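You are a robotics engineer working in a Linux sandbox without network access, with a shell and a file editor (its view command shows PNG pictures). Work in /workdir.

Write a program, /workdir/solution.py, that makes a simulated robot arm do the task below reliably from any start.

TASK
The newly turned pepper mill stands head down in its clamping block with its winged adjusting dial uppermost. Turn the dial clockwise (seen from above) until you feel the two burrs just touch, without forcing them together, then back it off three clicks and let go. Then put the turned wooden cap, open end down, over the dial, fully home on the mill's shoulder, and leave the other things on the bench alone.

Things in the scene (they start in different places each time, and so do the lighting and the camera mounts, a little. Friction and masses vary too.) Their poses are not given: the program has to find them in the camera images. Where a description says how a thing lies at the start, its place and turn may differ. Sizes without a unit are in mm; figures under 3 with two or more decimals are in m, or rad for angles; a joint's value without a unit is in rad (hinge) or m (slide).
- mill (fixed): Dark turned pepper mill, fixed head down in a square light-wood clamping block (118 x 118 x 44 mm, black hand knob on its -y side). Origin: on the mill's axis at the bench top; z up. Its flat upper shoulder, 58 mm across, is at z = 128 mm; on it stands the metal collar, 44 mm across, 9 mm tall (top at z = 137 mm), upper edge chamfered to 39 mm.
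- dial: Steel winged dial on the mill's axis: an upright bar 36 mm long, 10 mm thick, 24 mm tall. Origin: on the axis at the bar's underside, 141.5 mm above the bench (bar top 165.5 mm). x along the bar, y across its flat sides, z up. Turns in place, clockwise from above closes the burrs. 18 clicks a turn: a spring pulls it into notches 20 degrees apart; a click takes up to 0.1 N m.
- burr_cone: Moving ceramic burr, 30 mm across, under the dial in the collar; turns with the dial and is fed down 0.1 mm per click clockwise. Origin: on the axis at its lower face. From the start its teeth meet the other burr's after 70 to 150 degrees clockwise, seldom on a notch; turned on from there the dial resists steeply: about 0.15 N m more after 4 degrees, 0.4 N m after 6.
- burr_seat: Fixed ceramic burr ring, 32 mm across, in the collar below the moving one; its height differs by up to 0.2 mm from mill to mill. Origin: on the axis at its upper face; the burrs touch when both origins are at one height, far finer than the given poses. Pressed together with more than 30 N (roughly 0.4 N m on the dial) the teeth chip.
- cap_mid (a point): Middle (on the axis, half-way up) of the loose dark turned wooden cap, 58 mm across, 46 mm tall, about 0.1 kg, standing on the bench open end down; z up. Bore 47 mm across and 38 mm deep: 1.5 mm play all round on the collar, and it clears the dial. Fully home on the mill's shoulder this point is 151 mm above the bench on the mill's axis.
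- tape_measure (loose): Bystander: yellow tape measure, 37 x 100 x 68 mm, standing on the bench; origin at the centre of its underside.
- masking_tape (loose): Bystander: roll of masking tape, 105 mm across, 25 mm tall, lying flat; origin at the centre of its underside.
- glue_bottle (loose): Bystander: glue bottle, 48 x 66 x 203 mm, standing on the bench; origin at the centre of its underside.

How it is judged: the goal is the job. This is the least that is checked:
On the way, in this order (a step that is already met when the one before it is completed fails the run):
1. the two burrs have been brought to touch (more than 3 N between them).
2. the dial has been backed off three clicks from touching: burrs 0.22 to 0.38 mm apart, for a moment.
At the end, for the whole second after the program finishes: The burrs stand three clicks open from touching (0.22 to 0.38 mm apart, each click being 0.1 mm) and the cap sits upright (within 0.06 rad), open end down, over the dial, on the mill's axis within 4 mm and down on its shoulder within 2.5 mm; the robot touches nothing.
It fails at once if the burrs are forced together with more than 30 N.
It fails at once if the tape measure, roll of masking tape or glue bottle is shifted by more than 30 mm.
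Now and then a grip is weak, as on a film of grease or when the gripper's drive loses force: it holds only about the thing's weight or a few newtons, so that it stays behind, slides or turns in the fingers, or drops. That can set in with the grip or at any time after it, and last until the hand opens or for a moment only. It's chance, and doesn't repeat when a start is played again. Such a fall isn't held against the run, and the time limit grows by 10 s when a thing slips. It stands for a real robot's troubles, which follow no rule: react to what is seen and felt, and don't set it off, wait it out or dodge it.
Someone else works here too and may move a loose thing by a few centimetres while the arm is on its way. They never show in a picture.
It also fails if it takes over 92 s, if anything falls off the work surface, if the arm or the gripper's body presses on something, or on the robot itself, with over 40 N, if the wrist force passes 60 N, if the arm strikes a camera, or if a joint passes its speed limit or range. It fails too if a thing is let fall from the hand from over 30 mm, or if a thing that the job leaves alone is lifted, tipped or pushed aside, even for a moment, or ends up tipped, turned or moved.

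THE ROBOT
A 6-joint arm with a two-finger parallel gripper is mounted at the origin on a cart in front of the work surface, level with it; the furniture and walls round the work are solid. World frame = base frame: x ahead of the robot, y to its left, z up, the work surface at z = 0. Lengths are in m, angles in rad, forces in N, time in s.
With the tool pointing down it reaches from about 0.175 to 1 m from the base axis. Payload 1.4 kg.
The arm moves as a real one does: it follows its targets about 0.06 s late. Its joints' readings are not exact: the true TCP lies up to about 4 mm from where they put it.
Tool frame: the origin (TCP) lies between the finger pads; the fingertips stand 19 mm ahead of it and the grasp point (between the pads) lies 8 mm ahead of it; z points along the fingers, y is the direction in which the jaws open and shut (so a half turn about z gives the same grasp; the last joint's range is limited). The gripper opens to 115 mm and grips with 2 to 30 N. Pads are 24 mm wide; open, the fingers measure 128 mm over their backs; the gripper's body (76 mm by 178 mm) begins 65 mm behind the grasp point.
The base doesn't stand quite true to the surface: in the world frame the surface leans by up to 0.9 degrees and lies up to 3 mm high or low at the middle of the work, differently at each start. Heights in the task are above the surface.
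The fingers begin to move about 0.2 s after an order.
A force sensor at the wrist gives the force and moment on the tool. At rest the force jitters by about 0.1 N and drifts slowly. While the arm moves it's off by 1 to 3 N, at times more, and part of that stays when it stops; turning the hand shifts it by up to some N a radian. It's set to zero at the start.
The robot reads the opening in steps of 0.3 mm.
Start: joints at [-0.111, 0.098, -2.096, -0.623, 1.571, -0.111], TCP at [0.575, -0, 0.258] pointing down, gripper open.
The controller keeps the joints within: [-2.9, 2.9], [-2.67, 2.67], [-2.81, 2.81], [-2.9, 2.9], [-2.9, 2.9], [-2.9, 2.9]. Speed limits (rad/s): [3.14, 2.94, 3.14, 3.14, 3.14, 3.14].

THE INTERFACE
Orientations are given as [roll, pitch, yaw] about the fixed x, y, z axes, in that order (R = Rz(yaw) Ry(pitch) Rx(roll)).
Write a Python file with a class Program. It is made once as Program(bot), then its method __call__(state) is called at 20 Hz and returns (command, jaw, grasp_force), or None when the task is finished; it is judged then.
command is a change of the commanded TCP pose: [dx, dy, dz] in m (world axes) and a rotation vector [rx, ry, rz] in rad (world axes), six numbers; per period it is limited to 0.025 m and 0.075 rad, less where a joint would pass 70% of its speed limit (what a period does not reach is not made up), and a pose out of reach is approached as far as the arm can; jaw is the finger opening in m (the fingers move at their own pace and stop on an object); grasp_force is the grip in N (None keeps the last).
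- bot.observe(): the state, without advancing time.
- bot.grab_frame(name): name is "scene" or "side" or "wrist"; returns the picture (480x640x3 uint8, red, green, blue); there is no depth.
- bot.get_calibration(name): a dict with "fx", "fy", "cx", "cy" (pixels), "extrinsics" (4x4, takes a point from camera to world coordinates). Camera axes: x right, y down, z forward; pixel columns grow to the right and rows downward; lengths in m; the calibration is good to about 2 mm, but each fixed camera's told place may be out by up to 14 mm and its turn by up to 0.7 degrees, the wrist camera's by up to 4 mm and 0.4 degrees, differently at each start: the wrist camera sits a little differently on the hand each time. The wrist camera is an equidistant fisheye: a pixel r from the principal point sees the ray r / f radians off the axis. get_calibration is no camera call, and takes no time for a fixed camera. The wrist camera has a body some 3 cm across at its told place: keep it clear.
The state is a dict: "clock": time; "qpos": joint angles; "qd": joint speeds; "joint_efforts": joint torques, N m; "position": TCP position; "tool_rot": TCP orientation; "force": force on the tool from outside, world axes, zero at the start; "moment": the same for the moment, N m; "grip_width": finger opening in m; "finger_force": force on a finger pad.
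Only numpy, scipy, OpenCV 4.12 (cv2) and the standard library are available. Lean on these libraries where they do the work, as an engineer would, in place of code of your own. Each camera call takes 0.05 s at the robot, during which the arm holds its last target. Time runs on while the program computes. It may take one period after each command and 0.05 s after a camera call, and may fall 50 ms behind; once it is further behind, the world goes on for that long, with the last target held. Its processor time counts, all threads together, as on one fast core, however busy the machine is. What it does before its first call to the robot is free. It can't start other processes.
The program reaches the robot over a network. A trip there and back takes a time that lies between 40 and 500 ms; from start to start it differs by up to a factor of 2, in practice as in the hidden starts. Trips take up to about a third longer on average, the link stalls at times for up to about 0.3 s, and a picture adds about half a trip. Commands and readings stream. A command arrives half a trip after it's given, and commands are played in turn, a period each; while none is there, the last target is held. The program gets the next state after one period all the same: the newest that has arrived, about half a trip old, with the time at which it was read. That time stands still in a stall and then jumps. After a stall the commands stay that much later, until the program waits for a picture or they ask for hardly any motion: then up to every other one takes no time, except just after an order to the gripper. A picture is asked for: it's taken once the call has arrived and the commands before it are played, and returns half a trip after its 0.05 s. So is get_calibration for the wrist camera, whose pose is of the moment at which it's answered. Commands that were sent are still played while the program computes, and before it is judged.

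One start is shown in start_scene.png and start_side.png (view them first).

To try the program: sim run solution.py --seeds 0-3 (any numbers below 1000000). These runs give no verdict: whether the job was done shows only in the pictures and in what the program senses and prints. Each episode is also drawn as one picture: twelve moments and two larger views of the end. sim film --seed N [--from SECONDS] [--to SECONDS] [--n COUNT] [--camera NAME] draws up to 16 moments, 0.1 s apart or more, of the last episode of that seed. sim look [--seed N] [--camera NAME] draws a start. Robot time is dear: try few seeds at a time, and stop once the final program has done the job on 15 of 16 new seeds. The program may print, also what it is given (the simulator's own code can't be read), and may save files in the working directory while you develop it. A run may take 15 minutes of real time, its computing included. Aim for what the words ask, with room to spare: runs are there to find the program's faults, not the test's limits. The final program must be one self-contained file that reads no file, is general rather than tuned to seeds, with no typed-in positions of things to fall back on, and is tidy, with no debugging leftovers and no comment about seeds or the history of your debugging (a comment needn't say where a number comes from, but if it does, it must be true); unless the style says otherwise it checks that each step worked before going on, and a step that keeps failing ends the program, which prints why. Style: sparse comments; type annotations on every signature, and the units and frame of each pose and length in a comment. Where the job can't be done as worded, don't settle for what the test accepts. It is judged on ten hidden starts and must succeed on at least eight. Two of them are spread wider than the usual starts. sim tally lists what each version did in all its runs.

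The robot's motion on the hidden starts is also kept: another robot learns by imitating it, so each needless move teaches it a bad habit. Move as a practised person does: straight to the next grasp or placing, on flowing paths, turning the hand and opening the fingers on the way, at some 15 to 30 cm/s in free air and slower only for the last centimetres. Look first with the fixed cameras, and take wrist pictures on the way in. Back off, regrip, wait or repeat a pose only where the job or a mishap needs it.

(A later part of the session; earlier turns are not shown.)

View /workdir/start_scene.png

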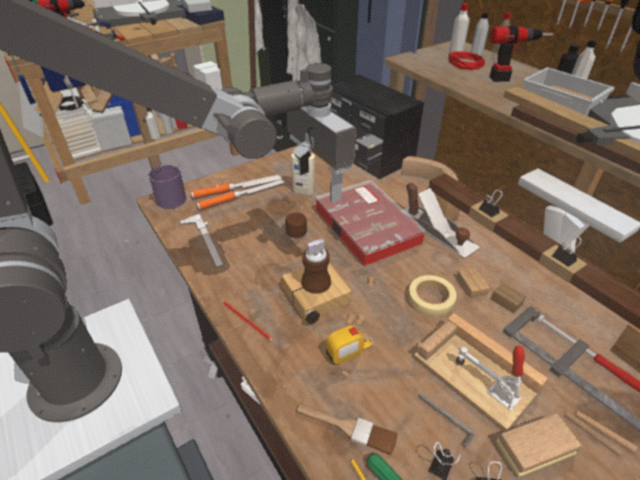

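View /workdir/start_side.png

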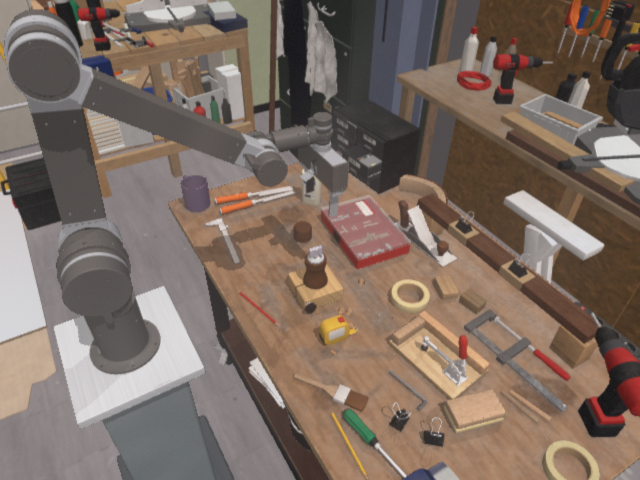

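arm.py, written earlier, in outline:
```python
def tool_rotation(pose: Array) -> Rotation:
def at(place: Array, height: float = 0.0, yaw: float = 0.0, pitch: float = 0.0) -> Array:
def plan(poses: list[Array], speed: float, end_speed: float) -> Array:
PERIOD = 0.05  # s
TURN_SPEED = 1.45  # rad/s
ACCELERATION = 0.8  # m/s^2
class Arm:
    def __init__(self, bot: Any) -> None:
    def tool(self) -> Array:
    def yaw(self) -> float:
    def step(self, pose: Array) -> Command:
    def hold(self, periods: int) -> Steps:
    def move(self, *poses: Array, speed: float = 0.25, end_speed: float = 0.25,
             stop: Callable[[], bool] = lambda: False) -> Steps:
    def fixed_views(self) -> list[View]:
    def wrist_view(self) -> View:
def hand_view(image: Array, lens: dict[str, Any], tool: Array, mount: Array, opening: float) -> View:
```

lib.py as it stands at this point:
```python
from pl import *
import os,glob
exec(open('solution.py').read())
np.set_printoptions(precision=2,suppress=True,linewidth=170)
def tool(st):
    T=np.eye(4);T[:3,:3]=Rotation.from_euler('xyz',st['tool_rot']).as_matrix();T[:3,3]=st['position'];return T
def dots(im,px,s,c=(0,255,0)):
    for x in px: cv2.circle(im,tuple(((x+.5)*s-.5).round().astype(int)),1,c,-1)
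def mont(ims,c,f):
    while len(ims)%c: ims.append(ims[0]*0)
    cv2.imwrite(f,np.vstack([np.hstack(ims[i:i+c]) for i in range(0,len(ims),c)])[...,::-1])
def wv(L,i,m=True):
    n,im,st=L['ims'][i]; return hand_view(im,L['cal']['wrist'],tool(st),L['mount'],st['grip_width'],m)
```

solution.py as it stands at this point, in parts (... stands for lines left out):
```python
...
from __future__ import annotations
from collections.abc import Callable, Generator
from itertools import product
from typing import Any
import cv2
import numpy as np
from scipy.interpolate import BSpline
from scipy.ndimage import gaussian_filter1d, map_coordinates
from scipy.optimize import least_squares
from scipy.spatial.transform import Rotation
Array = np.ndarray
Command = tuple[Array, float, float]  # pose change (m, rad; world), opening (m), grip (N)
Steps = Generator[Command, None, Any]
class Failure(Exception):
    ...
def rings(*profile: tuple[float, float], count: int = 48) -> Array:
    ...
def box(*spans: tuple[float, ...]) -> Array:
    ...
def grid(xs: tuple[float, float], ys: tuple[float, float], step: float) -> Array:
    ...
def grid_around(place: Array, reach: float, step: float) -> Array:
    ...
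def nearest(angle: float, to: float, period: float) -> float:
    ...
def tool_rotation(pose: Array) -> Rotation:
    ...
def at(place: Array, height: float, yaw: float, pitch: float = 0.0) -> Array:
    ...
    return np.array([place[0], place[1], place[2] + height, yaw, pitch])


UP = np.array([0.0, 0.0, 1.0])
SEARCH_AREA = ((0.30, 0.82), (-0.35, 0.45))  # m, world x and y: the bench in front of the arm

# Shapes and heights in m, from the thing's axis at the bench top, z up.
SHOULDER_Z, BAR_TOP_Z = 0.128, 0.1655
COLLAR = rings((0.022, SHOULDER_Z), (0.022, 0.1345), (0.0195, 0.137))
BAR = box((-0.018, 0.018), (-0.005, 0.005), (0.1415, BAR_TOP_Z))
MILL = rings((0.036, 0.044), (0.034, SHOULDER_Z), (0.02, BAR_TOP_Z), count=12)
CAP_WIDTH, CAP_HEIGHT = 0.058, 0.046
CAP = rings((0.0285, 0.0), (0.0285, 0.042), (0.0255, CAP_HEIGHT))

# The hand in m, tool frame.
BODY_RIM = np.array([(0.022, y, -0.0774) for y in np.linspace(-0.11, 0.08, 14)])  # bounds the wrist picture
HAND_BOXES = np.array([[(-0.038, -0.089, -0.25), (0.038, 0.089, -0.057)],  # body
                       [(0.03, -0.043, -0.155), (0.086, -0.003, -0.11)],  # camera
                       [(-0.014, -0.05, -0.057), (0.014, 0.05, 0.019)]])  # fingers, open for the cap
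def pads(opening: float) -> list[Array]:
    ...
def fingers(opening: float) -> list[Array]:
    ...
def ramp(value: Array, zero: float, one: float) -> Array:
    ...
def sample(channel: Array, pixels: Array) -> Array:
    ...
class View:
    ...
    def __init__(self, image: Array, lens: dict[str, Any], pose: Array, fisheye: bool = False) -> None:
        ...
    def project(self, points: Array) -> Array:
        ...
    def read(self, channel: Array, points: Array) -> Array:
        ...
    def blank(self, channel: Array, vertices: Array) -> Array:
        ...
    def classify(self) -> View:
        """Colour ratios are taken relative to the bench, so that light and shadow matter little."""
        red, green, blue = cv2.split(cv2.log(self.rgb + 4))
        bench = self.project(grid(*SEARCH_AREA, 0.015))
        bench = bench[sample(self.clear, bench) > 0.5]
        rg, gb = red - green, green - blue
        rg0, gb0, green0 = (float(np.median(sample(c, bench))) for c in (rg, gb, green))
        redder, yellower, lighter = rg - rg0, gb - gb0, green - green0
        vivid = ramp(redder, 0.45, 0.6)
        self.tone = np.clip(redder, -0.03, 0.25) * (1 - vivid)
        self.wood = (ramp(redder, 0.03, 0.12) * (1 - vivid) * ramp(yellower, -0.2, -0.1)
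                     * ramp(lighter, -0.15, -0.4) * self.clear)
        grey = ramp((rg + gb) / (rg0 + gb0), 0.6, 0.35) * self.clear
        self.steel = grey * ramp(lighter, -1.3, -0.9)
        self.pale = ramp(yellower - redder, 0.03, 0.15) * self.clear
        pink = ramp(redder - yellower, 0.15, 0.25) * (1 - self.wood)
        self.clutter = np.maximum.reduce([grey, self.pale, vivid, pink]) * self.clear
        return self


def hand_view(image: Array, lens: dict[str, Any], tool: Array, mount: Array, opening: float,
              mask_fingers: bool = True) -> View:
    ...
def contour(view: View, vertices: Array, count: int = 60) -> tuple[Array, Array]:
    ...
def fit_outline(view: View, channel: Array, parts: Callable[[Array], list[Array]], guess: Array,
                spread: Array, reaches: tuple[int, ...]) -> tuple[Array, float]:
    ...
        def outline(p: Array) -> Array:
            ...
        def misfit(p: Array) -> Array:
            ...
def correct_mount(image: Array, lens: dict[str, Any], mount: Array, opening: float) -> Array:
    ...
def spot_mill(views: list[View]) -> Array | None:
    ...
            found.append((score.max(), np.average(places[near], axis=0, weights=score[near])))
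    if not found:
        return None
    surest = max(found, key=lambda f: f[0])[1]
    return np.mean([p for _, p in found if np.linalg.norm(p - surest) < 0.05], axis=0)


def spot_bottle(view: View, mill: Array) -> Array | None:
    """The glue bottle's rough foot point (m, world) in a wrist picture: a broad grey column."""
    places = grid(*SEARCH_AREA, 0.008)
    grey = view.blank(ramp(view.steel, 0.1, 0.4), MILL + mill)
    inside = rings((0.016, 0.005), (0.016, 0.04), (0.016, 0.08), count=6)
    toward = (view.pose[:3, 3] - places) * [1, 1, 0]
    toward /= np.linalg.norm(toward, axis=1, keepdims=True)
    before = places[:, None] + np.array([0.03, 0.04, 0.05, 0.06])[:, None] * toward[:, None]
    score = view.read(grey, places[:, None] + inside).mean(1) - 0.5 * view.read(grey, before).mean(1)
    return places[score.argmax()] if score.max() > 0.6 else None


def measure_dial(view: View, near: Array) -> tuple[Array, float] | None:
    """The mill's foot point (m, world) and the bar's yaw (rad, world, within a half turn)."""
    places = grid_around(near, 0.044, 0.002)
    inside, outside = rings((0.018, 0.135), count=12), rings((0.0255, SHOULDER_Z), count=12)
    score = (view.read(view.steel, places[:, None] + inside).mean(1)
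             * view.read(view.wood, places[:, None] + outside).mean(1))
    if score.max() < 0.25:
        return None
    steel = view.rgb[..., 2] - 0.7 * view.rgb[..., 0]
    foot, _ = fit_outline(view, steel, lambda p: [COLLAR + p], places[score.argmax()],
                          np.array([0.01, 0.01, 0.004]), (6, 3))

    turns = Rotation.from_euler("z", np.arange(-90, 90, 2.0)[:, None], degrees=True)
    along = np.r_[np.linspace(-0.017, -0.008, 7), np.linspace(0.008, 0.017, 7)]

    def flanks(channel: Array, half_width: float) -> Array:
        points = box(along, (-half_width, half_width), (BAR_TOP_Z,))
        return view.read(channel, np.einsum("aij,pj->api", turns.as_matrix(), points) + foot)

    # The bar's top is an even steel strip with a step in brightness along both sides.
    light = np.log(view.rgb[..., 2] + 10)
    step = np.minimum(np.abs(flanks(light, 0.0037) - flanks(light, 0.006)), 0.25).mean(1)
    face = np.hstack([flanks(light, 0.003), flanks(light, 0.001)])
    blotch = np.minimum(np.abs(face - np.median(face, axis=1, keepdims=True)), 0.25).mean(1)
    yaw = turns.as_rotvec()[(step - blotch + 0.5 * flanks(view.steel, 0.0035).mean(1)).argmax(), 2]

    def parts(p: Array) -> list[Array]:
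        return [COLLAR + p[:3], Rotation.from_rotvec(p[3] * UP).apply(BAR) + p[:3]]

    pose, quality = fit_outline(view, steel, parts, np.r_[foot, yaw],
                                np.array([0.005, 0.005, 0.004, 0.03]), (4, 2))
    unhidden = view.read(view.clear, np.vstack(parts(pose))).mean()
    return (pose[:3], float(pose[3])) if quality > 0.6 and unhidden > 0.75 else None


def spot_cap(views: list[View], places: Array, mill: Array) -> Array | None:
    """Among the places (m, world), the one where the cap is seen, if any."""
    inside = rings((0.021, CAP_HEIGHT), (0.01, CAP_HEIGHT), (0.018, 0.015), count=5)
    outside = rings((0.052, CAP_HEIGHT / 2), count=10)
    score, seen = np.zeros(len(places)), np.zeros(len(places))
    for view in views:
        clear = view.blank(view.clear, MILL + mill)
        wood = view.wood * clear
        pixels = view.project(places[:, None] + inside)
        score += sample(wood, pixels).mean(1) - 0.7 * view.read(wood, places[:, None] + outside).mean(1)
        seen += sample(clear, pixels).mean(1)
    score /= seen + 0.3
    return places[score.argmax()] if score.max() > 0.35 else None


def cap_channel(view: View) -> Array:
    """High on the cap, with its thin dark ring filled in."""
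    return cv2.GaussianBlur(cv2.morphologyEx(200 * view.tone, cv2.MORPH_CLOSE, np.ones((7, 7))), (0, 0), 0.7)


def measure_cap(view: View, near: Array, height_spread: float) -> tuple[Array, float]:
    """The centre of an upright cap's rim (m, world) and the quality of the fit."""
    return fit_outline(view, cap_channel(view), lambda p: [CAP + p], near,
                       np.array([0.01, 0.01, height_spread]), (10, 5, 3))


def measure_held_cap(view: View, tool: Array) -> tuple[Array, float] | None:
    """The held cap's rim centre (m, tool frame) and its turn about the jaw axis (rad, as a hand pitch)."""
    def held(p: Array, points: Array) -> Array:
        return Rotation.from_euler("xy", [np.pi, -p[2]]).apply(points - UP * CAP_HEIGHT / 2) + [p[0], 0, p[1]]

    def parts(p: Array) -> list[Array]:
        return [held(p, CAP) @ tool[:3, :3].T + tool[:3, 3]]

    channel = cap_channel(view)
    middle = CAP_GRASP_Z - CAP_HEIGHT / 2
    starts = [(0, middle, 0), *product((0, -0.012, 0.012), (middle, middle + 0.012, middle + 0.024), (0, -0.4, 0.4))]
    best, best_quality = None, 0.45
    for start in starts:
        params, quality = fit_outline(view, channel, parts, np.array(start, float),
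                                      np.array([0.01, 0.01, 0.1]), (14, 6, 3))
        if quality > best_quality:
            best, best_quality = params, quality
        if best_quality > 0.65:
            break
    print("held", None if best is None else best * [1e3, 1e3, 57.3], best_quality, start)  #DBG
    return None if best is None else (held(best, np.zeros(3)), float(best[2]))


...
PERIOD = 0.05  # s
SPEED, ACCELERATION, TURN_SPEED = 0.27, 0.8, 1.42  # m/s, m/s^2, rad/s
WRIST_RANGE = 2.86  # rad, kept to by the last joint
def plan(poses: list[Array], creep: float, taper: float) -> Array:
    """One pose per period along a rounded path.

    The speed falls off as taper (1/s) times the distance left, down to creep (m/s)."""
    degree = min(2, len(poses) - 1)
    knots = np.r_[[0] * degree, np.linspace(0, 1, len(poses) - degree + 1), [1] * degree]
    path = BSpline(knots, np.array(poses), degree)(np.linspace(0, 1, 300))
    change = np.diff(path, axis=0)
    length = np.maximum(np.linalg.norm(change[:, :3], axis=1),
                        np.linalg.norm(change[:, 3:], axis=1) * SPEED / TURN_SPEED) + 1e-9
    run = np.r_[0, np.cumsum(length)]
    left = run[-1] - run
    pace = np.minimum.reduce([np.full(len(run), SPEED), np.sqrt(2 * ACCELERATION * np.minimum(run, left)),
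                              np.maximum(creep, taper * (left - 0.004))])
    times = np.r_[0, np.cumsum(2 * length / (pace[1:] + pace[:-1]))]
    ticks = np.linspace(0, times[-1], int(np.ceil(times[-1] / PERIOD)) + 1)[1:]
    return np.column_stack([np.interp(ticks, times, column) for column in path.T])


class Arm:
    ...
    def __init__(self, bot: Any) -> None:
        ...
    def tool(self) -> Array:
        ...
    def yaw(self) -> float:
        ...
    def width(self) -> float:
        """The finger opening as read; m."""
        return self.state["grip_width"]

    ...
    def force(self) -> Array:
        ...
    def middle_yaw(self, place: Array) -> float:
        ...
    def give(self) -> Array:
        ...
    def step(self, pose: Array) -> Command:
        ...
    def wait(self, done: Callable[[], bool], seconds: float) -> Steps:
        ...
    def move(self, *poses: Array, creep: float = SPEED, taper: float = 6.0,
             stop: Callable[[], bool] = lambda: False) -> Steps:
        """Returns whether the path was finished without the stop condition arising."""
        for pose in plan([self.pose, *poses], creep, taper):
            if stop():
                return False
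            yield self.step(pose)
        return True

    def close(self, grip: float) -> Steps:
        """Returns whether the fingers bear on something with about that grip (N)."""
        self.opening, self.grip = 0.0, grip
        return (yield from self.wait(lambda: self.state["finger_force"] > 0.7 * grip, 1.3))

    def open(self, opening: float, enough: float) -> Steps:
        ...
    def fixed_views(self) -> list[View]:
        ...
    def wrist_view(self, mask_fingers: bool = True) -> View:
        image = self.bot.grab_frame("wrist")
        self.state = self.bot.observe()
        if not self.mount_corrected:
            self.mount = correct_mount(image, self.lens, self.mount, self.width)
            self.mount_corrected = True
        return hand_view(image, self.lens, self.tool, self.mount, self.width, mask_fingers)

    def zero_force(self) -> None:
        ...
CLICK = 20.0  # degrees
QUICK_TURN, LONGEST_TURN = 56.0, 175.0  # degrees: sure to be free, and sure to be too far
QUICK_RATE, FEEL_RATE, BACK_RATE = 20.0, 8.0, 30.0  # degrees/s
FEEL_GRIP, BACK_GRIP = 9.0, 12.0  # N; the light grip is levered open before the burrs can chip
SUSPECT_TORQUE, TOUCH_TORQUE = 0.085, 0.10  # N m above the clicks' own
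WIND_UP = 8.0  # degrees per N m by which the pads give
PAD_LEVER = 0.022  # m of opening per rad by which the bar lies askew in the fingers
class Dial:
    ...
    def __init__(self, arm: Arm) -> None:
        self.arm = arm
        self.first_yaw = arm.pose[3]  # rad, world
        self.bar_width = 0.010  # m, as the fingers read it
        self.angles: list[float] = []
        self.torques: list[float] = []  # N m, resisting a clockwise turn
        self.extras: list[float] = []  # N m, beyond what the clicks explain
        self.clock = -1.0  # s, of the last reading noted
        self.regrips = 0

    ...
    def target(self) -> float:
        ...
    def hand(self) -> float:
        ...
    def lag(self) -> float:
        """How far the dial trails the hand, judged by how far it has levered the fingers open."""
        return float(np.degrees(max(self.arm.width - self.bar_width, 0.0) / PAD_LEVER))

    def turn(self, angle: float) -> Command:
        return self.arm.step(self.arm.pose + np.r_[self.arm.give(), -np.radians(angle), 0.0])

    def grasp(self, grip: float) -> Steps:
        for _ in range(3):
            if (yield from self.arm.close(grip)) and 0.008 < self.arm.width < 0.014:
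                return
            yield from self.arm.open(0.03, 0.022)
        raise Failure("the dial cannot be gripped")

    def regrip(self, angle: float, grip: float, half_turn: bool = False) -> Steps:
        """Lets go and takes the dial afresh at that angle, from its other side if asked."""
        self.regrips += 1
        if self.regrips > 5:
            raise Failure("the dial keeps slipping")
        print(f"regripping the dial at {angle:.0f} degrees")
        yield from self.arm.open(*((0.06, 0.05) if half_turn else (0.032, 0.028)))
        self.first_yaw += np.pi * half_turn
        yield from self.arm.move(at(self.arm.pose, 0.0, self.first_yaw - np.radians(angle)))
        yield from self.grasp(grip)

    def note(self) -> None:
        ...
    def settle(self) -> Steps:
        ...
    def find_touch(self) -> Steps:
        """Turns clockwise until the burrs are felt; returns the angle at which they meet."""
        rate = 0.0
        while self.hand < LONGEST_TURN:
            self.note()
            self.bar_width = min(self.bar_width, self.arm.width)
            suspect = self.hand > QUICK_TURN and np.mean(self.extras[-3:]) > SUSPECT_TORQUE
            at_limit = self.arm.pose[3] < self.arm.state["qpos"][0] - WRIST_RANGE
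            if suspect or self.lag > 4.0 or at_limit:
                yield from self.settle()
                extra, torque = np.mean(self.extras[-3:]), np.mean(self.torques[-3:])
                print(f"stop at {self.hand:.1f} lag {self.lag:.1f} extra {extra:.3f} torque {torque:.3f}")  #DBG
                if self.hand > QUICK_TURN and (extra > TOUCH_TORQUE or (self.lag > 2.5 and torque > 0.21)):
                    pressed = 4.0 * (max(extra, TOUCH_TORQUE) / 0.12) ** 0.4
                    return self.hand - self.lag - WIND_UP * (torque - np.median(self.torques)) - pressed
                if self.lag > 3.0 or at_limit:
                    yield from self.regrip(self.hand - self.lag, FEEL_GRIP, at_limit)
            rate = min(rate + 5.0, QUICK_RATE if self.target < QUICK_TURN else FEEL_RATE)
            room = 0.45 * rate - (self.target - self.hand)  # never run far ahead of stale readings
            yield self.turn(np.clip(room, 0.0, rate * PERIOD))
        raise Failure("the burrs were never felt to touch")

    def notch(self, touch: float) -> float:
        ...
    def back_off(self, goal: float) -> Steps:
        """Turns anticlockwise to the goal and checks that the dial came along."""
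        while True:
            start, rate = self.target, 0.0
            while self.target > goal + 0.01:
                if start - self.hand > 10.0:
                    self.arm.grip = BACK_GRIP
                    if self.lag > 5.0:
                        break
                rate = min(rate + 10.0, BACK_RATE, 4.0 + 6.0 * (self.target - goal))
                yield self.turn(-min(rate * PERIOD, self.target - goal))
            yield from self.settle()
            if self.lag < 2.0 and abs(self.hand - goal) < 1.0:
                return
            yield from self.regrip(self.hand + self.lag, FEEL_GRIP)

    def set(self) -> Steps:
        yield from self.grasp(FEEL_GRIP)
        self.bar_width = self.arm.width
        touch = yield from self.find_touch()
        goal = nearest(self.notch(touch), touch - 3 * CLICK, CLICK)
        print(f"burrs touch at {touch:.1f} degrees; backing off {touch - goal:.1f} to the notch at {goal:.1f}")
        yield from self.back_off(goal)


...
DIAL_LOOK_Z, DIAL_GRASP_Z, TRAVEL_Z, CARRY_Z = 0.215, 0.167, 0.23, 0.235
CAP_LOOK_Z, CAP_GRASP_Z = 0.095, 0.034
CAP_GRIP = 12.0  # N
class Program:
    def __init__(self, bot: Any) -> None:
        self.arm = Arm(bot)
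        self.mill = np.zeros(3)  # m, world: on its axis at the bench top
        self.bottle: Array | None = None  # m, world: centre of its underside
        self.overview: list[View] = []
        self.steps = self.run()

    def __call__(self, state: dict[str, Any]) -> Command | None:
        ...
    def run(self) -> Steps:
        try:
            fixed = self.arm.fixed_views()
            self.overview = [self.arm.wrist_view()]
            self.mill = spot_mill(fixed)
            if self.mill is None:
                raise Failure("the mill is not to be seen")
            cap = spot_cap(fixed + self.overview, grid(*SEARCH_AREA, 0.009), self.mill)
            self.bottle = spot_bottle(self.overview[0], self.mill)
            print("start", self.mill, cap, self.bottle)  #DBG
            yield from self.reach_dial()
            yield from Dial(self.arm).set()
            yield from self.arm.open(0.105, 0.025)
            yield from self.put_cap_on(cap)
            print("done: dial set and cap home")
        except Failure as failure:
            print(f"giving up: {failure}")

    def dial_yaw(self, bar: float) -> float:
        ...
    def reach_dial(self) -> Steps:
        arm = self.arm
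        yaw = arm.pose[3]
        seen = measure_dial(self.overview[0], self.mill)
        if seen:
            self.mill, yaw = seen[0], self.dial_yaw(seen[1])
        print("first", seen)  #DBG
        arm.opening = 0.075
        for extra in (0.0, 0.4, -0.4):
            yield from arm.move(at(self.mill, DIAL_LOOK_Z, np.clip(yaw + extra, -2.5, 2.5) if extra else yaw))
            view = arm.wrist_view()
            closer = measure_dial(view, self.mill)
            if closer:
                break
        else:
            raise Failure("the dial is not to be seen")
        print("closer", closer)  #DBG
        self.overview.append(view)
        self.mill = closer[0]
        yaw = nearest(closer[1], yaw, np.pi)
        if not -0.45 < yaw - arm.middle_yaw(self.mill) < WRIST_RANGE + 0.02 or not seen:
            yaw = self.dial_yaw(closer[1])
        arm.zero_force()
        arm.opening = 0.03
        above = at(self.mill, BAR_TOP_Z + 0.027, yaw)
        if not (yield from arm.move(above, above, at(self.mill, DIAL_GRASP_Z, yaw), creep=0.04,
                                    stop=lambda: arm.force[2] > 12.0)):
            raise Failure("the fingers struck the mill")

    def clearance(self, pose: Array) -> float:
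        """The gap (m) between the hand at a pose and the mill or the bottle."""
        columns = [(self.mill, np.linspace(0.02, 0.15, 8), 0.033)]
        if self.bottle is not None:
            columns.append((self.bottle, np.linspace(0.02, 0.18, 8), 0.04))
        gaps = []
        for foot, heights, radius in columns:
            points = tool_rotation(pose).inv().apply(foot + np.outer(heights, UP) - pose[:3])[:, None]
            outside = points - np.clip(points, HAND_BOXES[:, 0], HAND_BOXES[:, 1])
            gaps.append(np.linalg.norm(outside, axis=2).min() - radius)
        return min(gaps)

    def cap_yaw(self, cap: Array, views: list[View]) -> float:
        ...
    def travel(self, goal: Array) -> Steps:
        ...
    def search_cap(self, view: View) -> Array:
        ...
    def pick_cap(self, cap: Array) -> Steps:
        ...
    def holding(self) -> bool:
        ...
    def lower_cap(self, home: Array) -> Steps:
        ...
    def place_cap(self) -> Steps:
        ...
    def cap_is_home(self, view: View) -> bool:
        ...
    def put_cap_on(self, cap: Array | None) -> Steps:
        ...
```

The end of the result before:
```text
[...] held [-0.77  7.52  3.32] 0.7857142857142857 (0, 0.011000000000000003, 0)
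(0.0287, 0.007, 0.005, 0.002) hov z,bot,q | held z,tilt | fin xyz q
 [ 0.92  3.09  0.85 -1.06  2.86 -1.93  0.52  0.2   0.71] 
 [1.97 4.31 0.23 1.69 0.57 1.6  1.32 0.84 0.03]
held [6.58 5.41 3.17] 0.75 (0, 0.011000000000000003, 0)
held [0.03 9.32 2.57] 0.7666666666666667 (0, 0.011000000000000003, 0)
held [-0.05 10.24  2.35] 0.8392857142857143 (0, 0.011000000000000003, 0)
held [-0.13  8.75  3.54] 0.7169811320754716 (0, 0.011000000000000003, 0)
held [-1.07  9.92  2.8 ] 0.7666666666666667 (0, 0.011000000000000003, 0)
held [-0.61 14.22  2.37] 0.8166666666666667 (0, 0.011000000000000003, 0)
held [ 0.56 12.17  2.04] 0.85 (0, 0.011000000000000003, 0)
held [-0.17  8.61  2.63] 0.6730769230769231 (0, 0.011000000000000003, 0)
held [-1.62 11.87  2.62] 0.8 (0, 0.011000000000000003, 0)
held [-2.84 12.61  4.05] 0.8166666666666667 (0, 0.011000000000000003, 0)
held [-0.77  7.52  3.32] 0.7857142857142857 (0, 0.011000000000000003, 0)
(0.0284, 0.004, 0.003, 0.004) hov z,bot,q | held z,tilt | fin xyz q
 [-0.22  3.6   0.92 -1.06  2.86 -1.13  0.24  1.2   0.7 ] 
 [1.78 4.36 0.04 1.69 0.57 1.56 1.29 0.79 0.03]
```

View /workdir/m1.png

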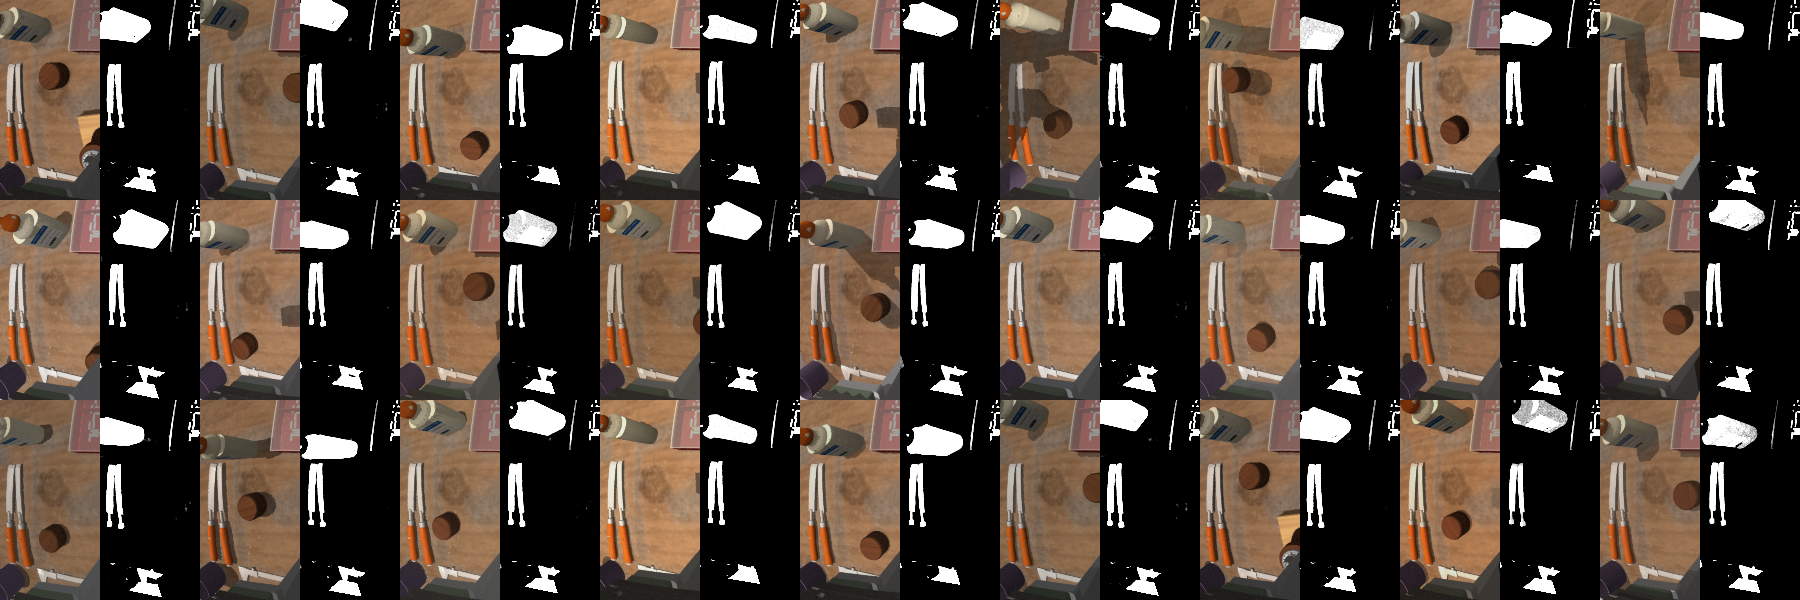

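```bash
cd /workdir; python - <<'E'
s=open('solution.py').read()
def rep(a,b):
    global s
    assert s.count(a)==1,a
    s=s.replace(a,b)
def between(a,b,new):
    global s
    i=s.index(a);j=s.index(b,i) if b else len(s)
    s=s[:i]+new+s[j:]
rep("CAP = rings((0.0285, 0.0), (0.0285, 0.042), (0.0255, CAP_HEIGHT))","CAP = rings((0.0285, 0.002), (0.0285, 0.041), (0.0255, CAP_HEIGHT))  # as its outline shows")
between("        grey = ramp((rg + gb)","        return self\n",'''        self.steel = ramp((rg + gb) / (rg0 + gb0), 0.6, 0.35) * ramp(lighter, -1.3, -0.9) * self.clear
        self.drab = ramp(rg / rg0, 0.6, 0.4) * self.clear
        self.pale = ramp(yellower - redder, 0.03, 0.15) * self.clear
        pink = ramp(redder - yellower, 0.15, 0.25) * (1 - self.wood)
        self.clutter = np.maximum.reduce([self.pale, vivid, pink]) * self.clear
''')
between("def spot_bottle","def measure_dial",'''def spot_bottles(view: View, mill: Array) -> list[Array]:
    """Rough foot points (m, world) of whatever looks like the glue bottle: a broad, drab column."""
    places = grid(*SEARCH_AREA, 0.008)
    places = places[np.linalg.norm(places - mill, axis=1) > 0.13]
    drab = view.blank(view.drab, MILL + mill)
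    inside = view.project(places[:, None] + rings((0.016, 0.005), (0.016, 0.04), (0.016, 0.08), count=6))
    toward = (view.pose[:3, 3] - places) * [1, 1, 0]
    toward /= np.linalg.norm(toward, axis=1, keepdims=True)
    outside = box((0.03, 0.04, 0.05), (0.0,)).tolist() + box((0.0,), (-0.04, -0.03, 0.03, 0.04)).tolist()
    outside = places[:, None] + np.array(outside) @ np.stack([toward, np.cross(UP, toward)], axis=1)
    score = (sample(drab, inside).sum(1) / np.maximum(sample(view.clear, inside).sum(1), 14)
             - 0.5 * view.read(drab, outside).mean(1))
    found = []
    while score.max() > 0.65:
        found.append(places[score.argmax()])
        score[np.linalg.norm(places - found[-1], axis=1) < 0.1] = 0.0
    return found


''')
between("def measure_cap(","def measure_held_cap",'''def measure_cap(view: View, near: Array) -> tuple[Array, float]:
    """The centre of an upright cap's rim (m, world) and the quality of the fit.

    From steeply above, the dark ring hides the rim, so the outline's lower end is left free."""
    lower_end = np.outer(CAP[:, 2] < 0.01, UP)
    params, quality = fit_outline(view, cap_channel(view), lambda p: [CAP + p[:3] + p[3] * lower_end],
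                                  np.r_[near, 0.002], np.array([0.01, 0.01, 0.002, 0.003]), (10, 5, 3))
    return params[:3], quality


''')
rep('''    return None if best is None else (held(best, np.zeros(3)), float(best[2]))
''','''    if best is None:
        return None
    if abs(best[2]) < 0.1:  # too slight to be told from the outline
        best[2] = 0.0
    return held(best, np.zeros(3)), float(best[2])
''')
between("    change = np.diff(path","    times =",'''    change = np.diff(path, axis=0) * np.r_[[1.0] * 3, [SPEED / TURN_SPEED] * 2]
    length = np.linalg.norm(change, axis=1) + 1e-9
    run = np.r_[0, np.cumsum(length)]
    bend = np.linalg.norm(np.diff(change / length[:, None], axis=0), axis=1) / length[1:] + 1e-6
    limit = np.minimum(np.r_[0, np.sqrt(1.5 * ACCELERATION / bend), 0],
                       np.clip(taper * (run[-1] - run - 0.004), creep, SPEED))
    pace = np.sqrt((limit ** 2 + 2 * ACCELERATION * np.abs(run[:, None] - run)).min(1))
''')
between("    def close(","    def open(",'''    def grasp(self, width: float, grip: float) -> Steps:
        """Closes on a thing of that width (m), again if the grip (N) is weak; returns whether it holds."""
        for _ in range(3):
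            self.opening, self.grip = 0.0, grip
            firm = yield from self.wait(lambda: self.state["finger_force"] > 0.7 * grip, 1.2)
            if abs(self.width - width) > 0.006:
                return False
            if firm:
                return True
            print("the grip is weak; gripping again")
            yield from self.open(width + 0.02, width + 0.014)
        return False

''')
rep('''        self.state = self.bot.observe()
        if not self.mount_corrected:''','''        self.state = self.bot.observe()
        if np.linalg.norm(self.state["position"] - self.pose[:3]) > 0.02:  # the controller fell short
            self.pose[:4] = *self.state["position"], self.yaw
        if not self.mount_corrected:''')
between("    def grasp(self, grip: float) -> Steps:\n        for _ in range(3):\n            if (yield","    def regrip",'''    def grasp(self) -> Steps:
        if not (yield from self.arm.grasp(BAR_WIDTH, FEEL_GRIP)):
            raise Failure("the dial cannot be gripped")

''')
rep("def regrip(self, angle: float, grip: float, half_turn","def regrip(self, angle: float, half_turn")
rep("yield from self.grasp(grip)","yield from self.grasp()");rep("yield from self.grasp(FEEL_GRIP)","yield from self.grasp()")
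rep("self.lag, FEEL_GRIP, at_limit)","self.lag, at_limit)");rep("self.lag, FEEL_GRIP)","self.lag)")
rep("self.bar_width = 0.010 ","self.bar_width = BAR_WIDTH ")
rep("SHOULDER_Z, BAR_TOP_Z = 0.128, 0.1655","SHOULDER_Z, BAR_TOP_Z, BAR_WIDTH = 0.128, 0.1655, 0.010")
rep("self.bottle: Array | None = None  # m, world: centre of its underside","self.bottles: list[Array] = []  # m, world: foot points of tall things to keep clear of")
rep("self.bottle = spot_bottle(","self.bottles = spot_bottles(");rep("cap, self.bottle)","cap, self.bottles)")
rep('''        above = at(self.mill, BAR_TOP_Z + 0.027, yaw)
        if not (yield from arm.move(above, above, at(self.mill, DIAL_GRASP_Z, yaw), creep=0.04,
                                    stop=lambda: arm.force[2] > 12.0)):''','''        way = [at(self.mill, height, yaw) for height in (BAR_TOP_Z + 0.038, BAR_TOP_Z + 0.018, DIAL_GRASP_Z)]
        if not (yield from arm.move(*way, creep=0.04, stop=lambda: arm.force[2] > 12.0)):''')
between("    def clearance(",None,'''    def clearance(self, places: Array, yaws: Array) -> Array:
        """The gap (m) from mill and bottle with the TCP at the places (m, world), for each yaw (rad)."""
        heights = np.outer(np.linspace(0.02, 0.18, 9), UP)
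        columns = [(self.mill + heights[:-1], 0.033)] + [(foot + heights, 0.038) for foot in self.bottles]
        turns = Rotation.from_euler("xz", np.c_[np.full(len(yaws), np.pi), yaws]).as_matrix()
        gaps = []
        for (axis, radius), place in product(columns, places):
            points = ((axis - place) @ turns)[:, :, None]
            outside = points - np.clip(points, HAND_BOXES[:, 0], HAND_BOXES[:, 1])
            gaps.append(np.linalg.norm(outside, axis=3).min(axis=(1, 2)) - radius)
        return np.min(gaps, axis=0)

    def cap_yaw(self, cap: Array, views: list[View], margin: float) -> float:
        """The nearest hand yaw (rad, world) with that margin (m) for the hand and no clutter at the fingers."""
        arm = self.arm
        turns = np.radians(np.arange(-320, 321, 8))
        yaws = arm.pose[3] + turns
        tips = box((-0.014, 0.0, 0.014), (-0.052, -0.046, -0.04, 0.04, 0.046, 0.052), (0.018,))
        spots = np.einsum("aij,pj->api", Rotation.from_rotvec(np.outer(yaws, UP)).as_matrix(), tips) + cap
        clutter = sum(view.read(view.clutter, spots) for view in views)
        clutter /= sum(view.read(view.clear * (1 - view.wood), spots) for view in views) + 0.3
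        gap = self.clearance([cap + UP * CAP_GRASP_Z], yaws)
        cost = np.abs(turns) + 8 * ramp(gap, margin, -margin) * 2 + 20 * np.maximum(clutter.mean(1) - 0.05, 0.0)
        if arm.pose[2] < cap[2] + 0.15:  # already down among things: the turn itself must be clear
            swept = self.clearance([arm.pose[:3]], yaws) < 0.005
            ahead = np.where(turns > 0, np.cumsum(swept & (turns > 0)), np.cumsum((swept & (turns < 0))[::-1])[::-1])
            cost += 50 * (ahead * (turns != 0) > 0)
        cost[np.abs(yaws - arm.middle_yaw(cap)) > WRIST_RANGE - 0.1] = np.inf
        print("yaw", np.degrees(arm.pose[3]), np.degrees(yaws[cost.argmin()]), gap[cost.argmin()], clutter.mean(1)[cost.argmin()])  #DBG
        return float(yaws[cost.argmin()])

    def travel(self, goal: Array) -> Steps:
        """Moves to a pose, over the top of everything unless it is close by."""
        here = self.arm.pose
        if np.linalg.norm(goal[:2] - here[:2]) < 0.04 and abs(goal[3] - here[3]) < 0.3:
            yield from self.arm.move(goal)
            return
        top = self.mill[2] + TRAVEL_Z
        yield from self.arm.move(np.r_[here[:2], max(top, here[2]), here[3:]], np.r_[goal[:2], top, goal[3:]], goal)

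    def search_cap(self, view: View) -> Array:
        """Where the cap now is (m, world): by the wrist picture or, failing that, the fixed cameras."""
        places = grid(*SEARCH_AREA, 0.007) + UP * self.mill[2]
        cap = spot_cap([view], places, self.mill, 0.7)
        if cap is None:
            cap = spot_cap([view, *self.arm.fixed_views()], places, self.mill)
        if cap is None:
            raise Failure("the cap is not to be seen")
        return cap

    def holding(self) -> bool:
        return abs(self.arm.width - CAP_WIDTH) < 0.006

    def grip_cap(self, cap: Array, yaw: float) -> Steps:
        """Comes down around the cap (rim centre in m, world); returns whether it is held."""
        arm = self.arm
        arm.zero_force()
        arm.opening = 0.082
        way = [at(cap, height, yaw) for height in (CAP_HEIGHT + 0.034, CAP_HEIGHT + 0.016, CAP_GRASP_Z)]
        if not (yield from arm.move(*way, creep=0.05, stop=lambda: arm.force[2] > 8.0)):
            print("a finger struck something")
            return False
        return (yield from arm.grasp(CAP_WIDTH, CAP_GRIP))

    def fetch_cap(self, cap: Array) -> Steps:
        """Looks at the cap from just above, as it may have been moved; returns whether it is held."""
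        self.arm.opening = 0.105
        yield from self.travel(at(cap, CAP_LOOK_Z, self.cap_yaw(cap, self.overview, 0.035)))
        view = self.arm.wrist_view()
        cap = spot_cap([view], grid_around(np.r_[cap[:2], self.mill[2]], 0.08, 0.003), self.mill)
        if cap is None:
            return False
        cap, quality = measure_cap(view, cap)
        print("cap", cap, quality)  #DBG
        if quality < 0.5:
            return False
        return (yield from self.grip_cap(cap, self.cap_yaw(cap, [view, *self.overview], 0.02)))

    def lower_cap(self, home: Array) -> Steps:
        """Lowers the cap, giving way sideways; returns whether it bears at the TCP pose expected of home."""
        arm = self.arm
        arm.zero_force()
        way = [at(home, height, *home[3:]) for height in (0.056, 0.036, -0.008)]
        shift = np.zeros(5)
        for pose in plan([arm.pose, *way], 0.01, 2.2):
            if arm.force[2] > 3.5 or not self.holding():
                break
            shift[:2] += 2 * arm.give()[:2]
            yield arm.step(pose + shift)
        for _ in range(40):
            height, bearing = arm.state["position"][2] - home[2], arm.force[2] > 3.5
            if not self.holding() or height < -0.005 or (bearing and height < 0.004):
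                print("lowered", (arm.state["position"] - home[:3]) * 1e3, arm.force, _)  #DBG
                return self.holding()
            yield arm.step(arm.pose + np.r_[2 * arm.give()[:2], -0.0004 * (arm.force[2] < 6.0), 0.0, 0.0])
        return False

    def place_cap(self) -> Steps:
        """Carries the gripped cap over the dial and seats it; returns whether it was felt to go home."""
        arm = self.arm
        middle = arm.middle_yaw(self.mill)
        above = at(self.mill, CARRY_Z, middle + np.clip(arm.pose[3] - middle, 0.1 - WRIST_RANGE, WRIST_RANGE - 0.1))
        lift = np.r_[arm.pose[:2], above[2], arm.pose[3:]]
        yield from arm.move(lift, above, stop=lambda: not self.holding())
        for _ in range(3):
            held = measure_held_cap(arm.wrist_view(mask_fingers=False), arm.tool) if self.holding() else None
            if not self.holding():
                print("the cap slipped from the fingers")
                yield from arm.wait(lambda: False, 0.3)
                return False
            rim, tilt = held or (UP * CAP_GRASP_Z, 0.0)
            home = at(self.mill, SHOULDER_Z, arm.pose[3], -tilt)
            home[:3] -= tool_rotation(home).apply(rim)
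            if arm.pose[2] < home[2] + 0.004:  # it had slid in the fingers and is already down
                return True
            if arm.pose[2] < home[2] + 0.056:
                yield from arm.move(at(arm.pose, home[2] + 0.065 - arm.pose[2], *arm.pose[3:]))
            if (yield from self.lower_cap(home)):
                return True
        return False

    def put_cap_on(self, cap: Array | None) -> Steps:
        arm = self.arm
        seat = self.mill + UP * SHOULDER_Z
        for _ in range(5):
            gripped = False
            if cap is not None and np.linalg.norm(cap - seat) < 0.04:
                gripped = yield from self.grip_cap(cap, arm.pose[3])
            elif cap is not None:
                gripped = yield from self.fetch_cap(cap)
            felt_home = gripped and (yield from self.place_cap())
            yield from arm.open(0.09, 0.066)
            rise = np.clip(self.mill[2] + TRAVEL_Z - arm.pose[2], 0.0, 0.05)
            yield from arm.move(at(arm.pose, rise, arm.pose[3]))
            view = arm.wrist_view()
            cap, quality = measure_cap(view, seat)
            print("home?", (cap - seat) * 1e3, quality, covers_dial(view, self.mill))  #DBG
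            if not covers_dial(view, self.mill):
                print("the cap is not on the mill; looking for it")
                cap = self.search_cap(view)
            elif quality > 0.45 and cap[2] - seat[2] < (0.007 if felt_home else 0.004):
                return
            else:
                print("the cap is not fully home; taking it again")
        raise Failure("the cap could not be put on")
''')
rep("def spot_cap(views: list[View], places: Array, mill: Array)","def spot_cap(views: list[View], places: Array, mill: Array, least: float = 0.35)")
rep("score.max() > 0.35 else None\n",'''score.max() > least else None


def covers_dial(view: View, mill: Array) -> bool:
    """Whether dark wood is seen in place of the dial of the mill at that foot point (m, world)."""
    return view.read(view.wood, rings((0.008, BAR_TOP_Z), (0.015, 0.15), count=8) + mill).mean() > 0.7
''')
rep("8 * ramp(gap, margin, -margin) * 2","16 * ramp(gap, margin, -margin)")
open('solution.py','w').write(s)
E
cat > c.py <<'E'
from lib import *
ims=[]
for im,c,T,X,m in pickle.load(open('S.pkl','rb')):
    v=hand_view(im,c,T,X,.115);B=spot_bottles(v,m);print(B);im=im.copy()
    for b in B:dots(im,v.project(b+rings((.03,0),(.03,.1))),1)
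    ims.append(im[:160,:200])
mont(ims,9,'m1.png')
for w in ([at(np.zeros(3),.215,0),at(np.zeros(3),.2035,2.6),at(np.zeros(3),.1835,2.6),at(np.zeros(3),.167,2.6)],[np.zeros(5),np.zeros(5)]):
    p=plan(w,.04,6);print(len(p),np.diff(p,axis=0)[-16:,2:4].T*20)
E
python c.py
```

View /workdir/m1.png

```text
[array([0.38, 0.33, 0.  ]), array([0.76, 0.3 , 0.  ]), array([0.66, 0.37, 0.  ])]
[array([0.79, 0.32, 0.  ]), array([0.39, 0.31, 0.  ])]
[array([0.72, 0.27, 0.  ]), array([0.4 , 0.31, 0.  ])]
[array([0.74, 0.28, 0.  ]), array([0.4 , 0.32, 0.  ])]
[array([0.76, 0.27, 0.  ]), array([0.39, 0.32, 0.  ])]
[array([0.76, 0.27, 0.  ]), array([0.38, 0.32, 0.  ])]
[array([0.74, 0.32, 0.  ]), array([0.39, 0.31, 0.  ])]
[array([0.75, 0.29, 0.  ]), array([0.4 , 0.32, 0.  ])]
[array([0.76, 0.31, 0.  ]), array([0.39, 0.31, 0.  ])]
[array([0.75, 0.26, 0.  ]), array([0.39, 0.31, 0.  ])]
[array([0.74, 0.3 , 0.  ]), array([0.39, 0.31, 0.  ])]
[array([0.75, 0.27, 0.  ]), array([0.38, 0.33, 0.  ])]
[array([0.76, 0.27, 0.  ]), array([0.38, 0.33, 0.  ])]
[array([0.73, 0.26, 0.  ]), array([0.4, 0.3, 0. ])]
[array([0.76, 0.29, 0.  ]), array([0.4 , 0.31, 0.  ])]
[array([0.76, 0.31, 0.  ]), array([0.4, 0.3, 0. ])]
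[array([0.75, 0.33, 0.  ]), array([0.39, 0.31, 0.  ])]
[array([0.78, 0.25, 0.  ]), array([0.38, 0.35, 0.  ])]
[array([0.76, 0.31, 0.  ]), array([0.39, 0.31, 0.  ])]
[array([0.71, 0.27, 0.  ]), array([0.39, 0.31, 0.  ])]
[array([0.76, 0.26, 0.  ]), array([0.39, 0.32, 0.  ])]
[array([0.74, 0.27, 0.  ]), array([0.4 , 0.32, 0.  ])]
[array([0.72, 0.27, 0.  ]), array([0.4 , 0.31, 0.  ])]
[array([0.79, 0.32, 0.  ]), array([0.39, 0.31, 0.  ])]
[array([0.38, 0.33, 0.  ]), array([0.76, 0.3 , 0.  ])]
[array([0.77, 0.27, 0.  ]), array([0.39, 0.32, 0.  ])]
[array([0.74, 0.28, 0.  ]), array([0.4 , 0.31, 0.  ])]
54 [[-0.02 -0.02 -0.02 -0.02 -0.02 -0.04 -0.08 -0.09 -0.07 -0.05 -0.04 -0.04 -0.04 -0.04 -0.04 -0.02]
 [ 1.07  0.86  0.65  0.44  0.21  0.01 -0.    0.    0.    0.    0.    0.   -0.    0.    0.    0.  ]]
1 []
```

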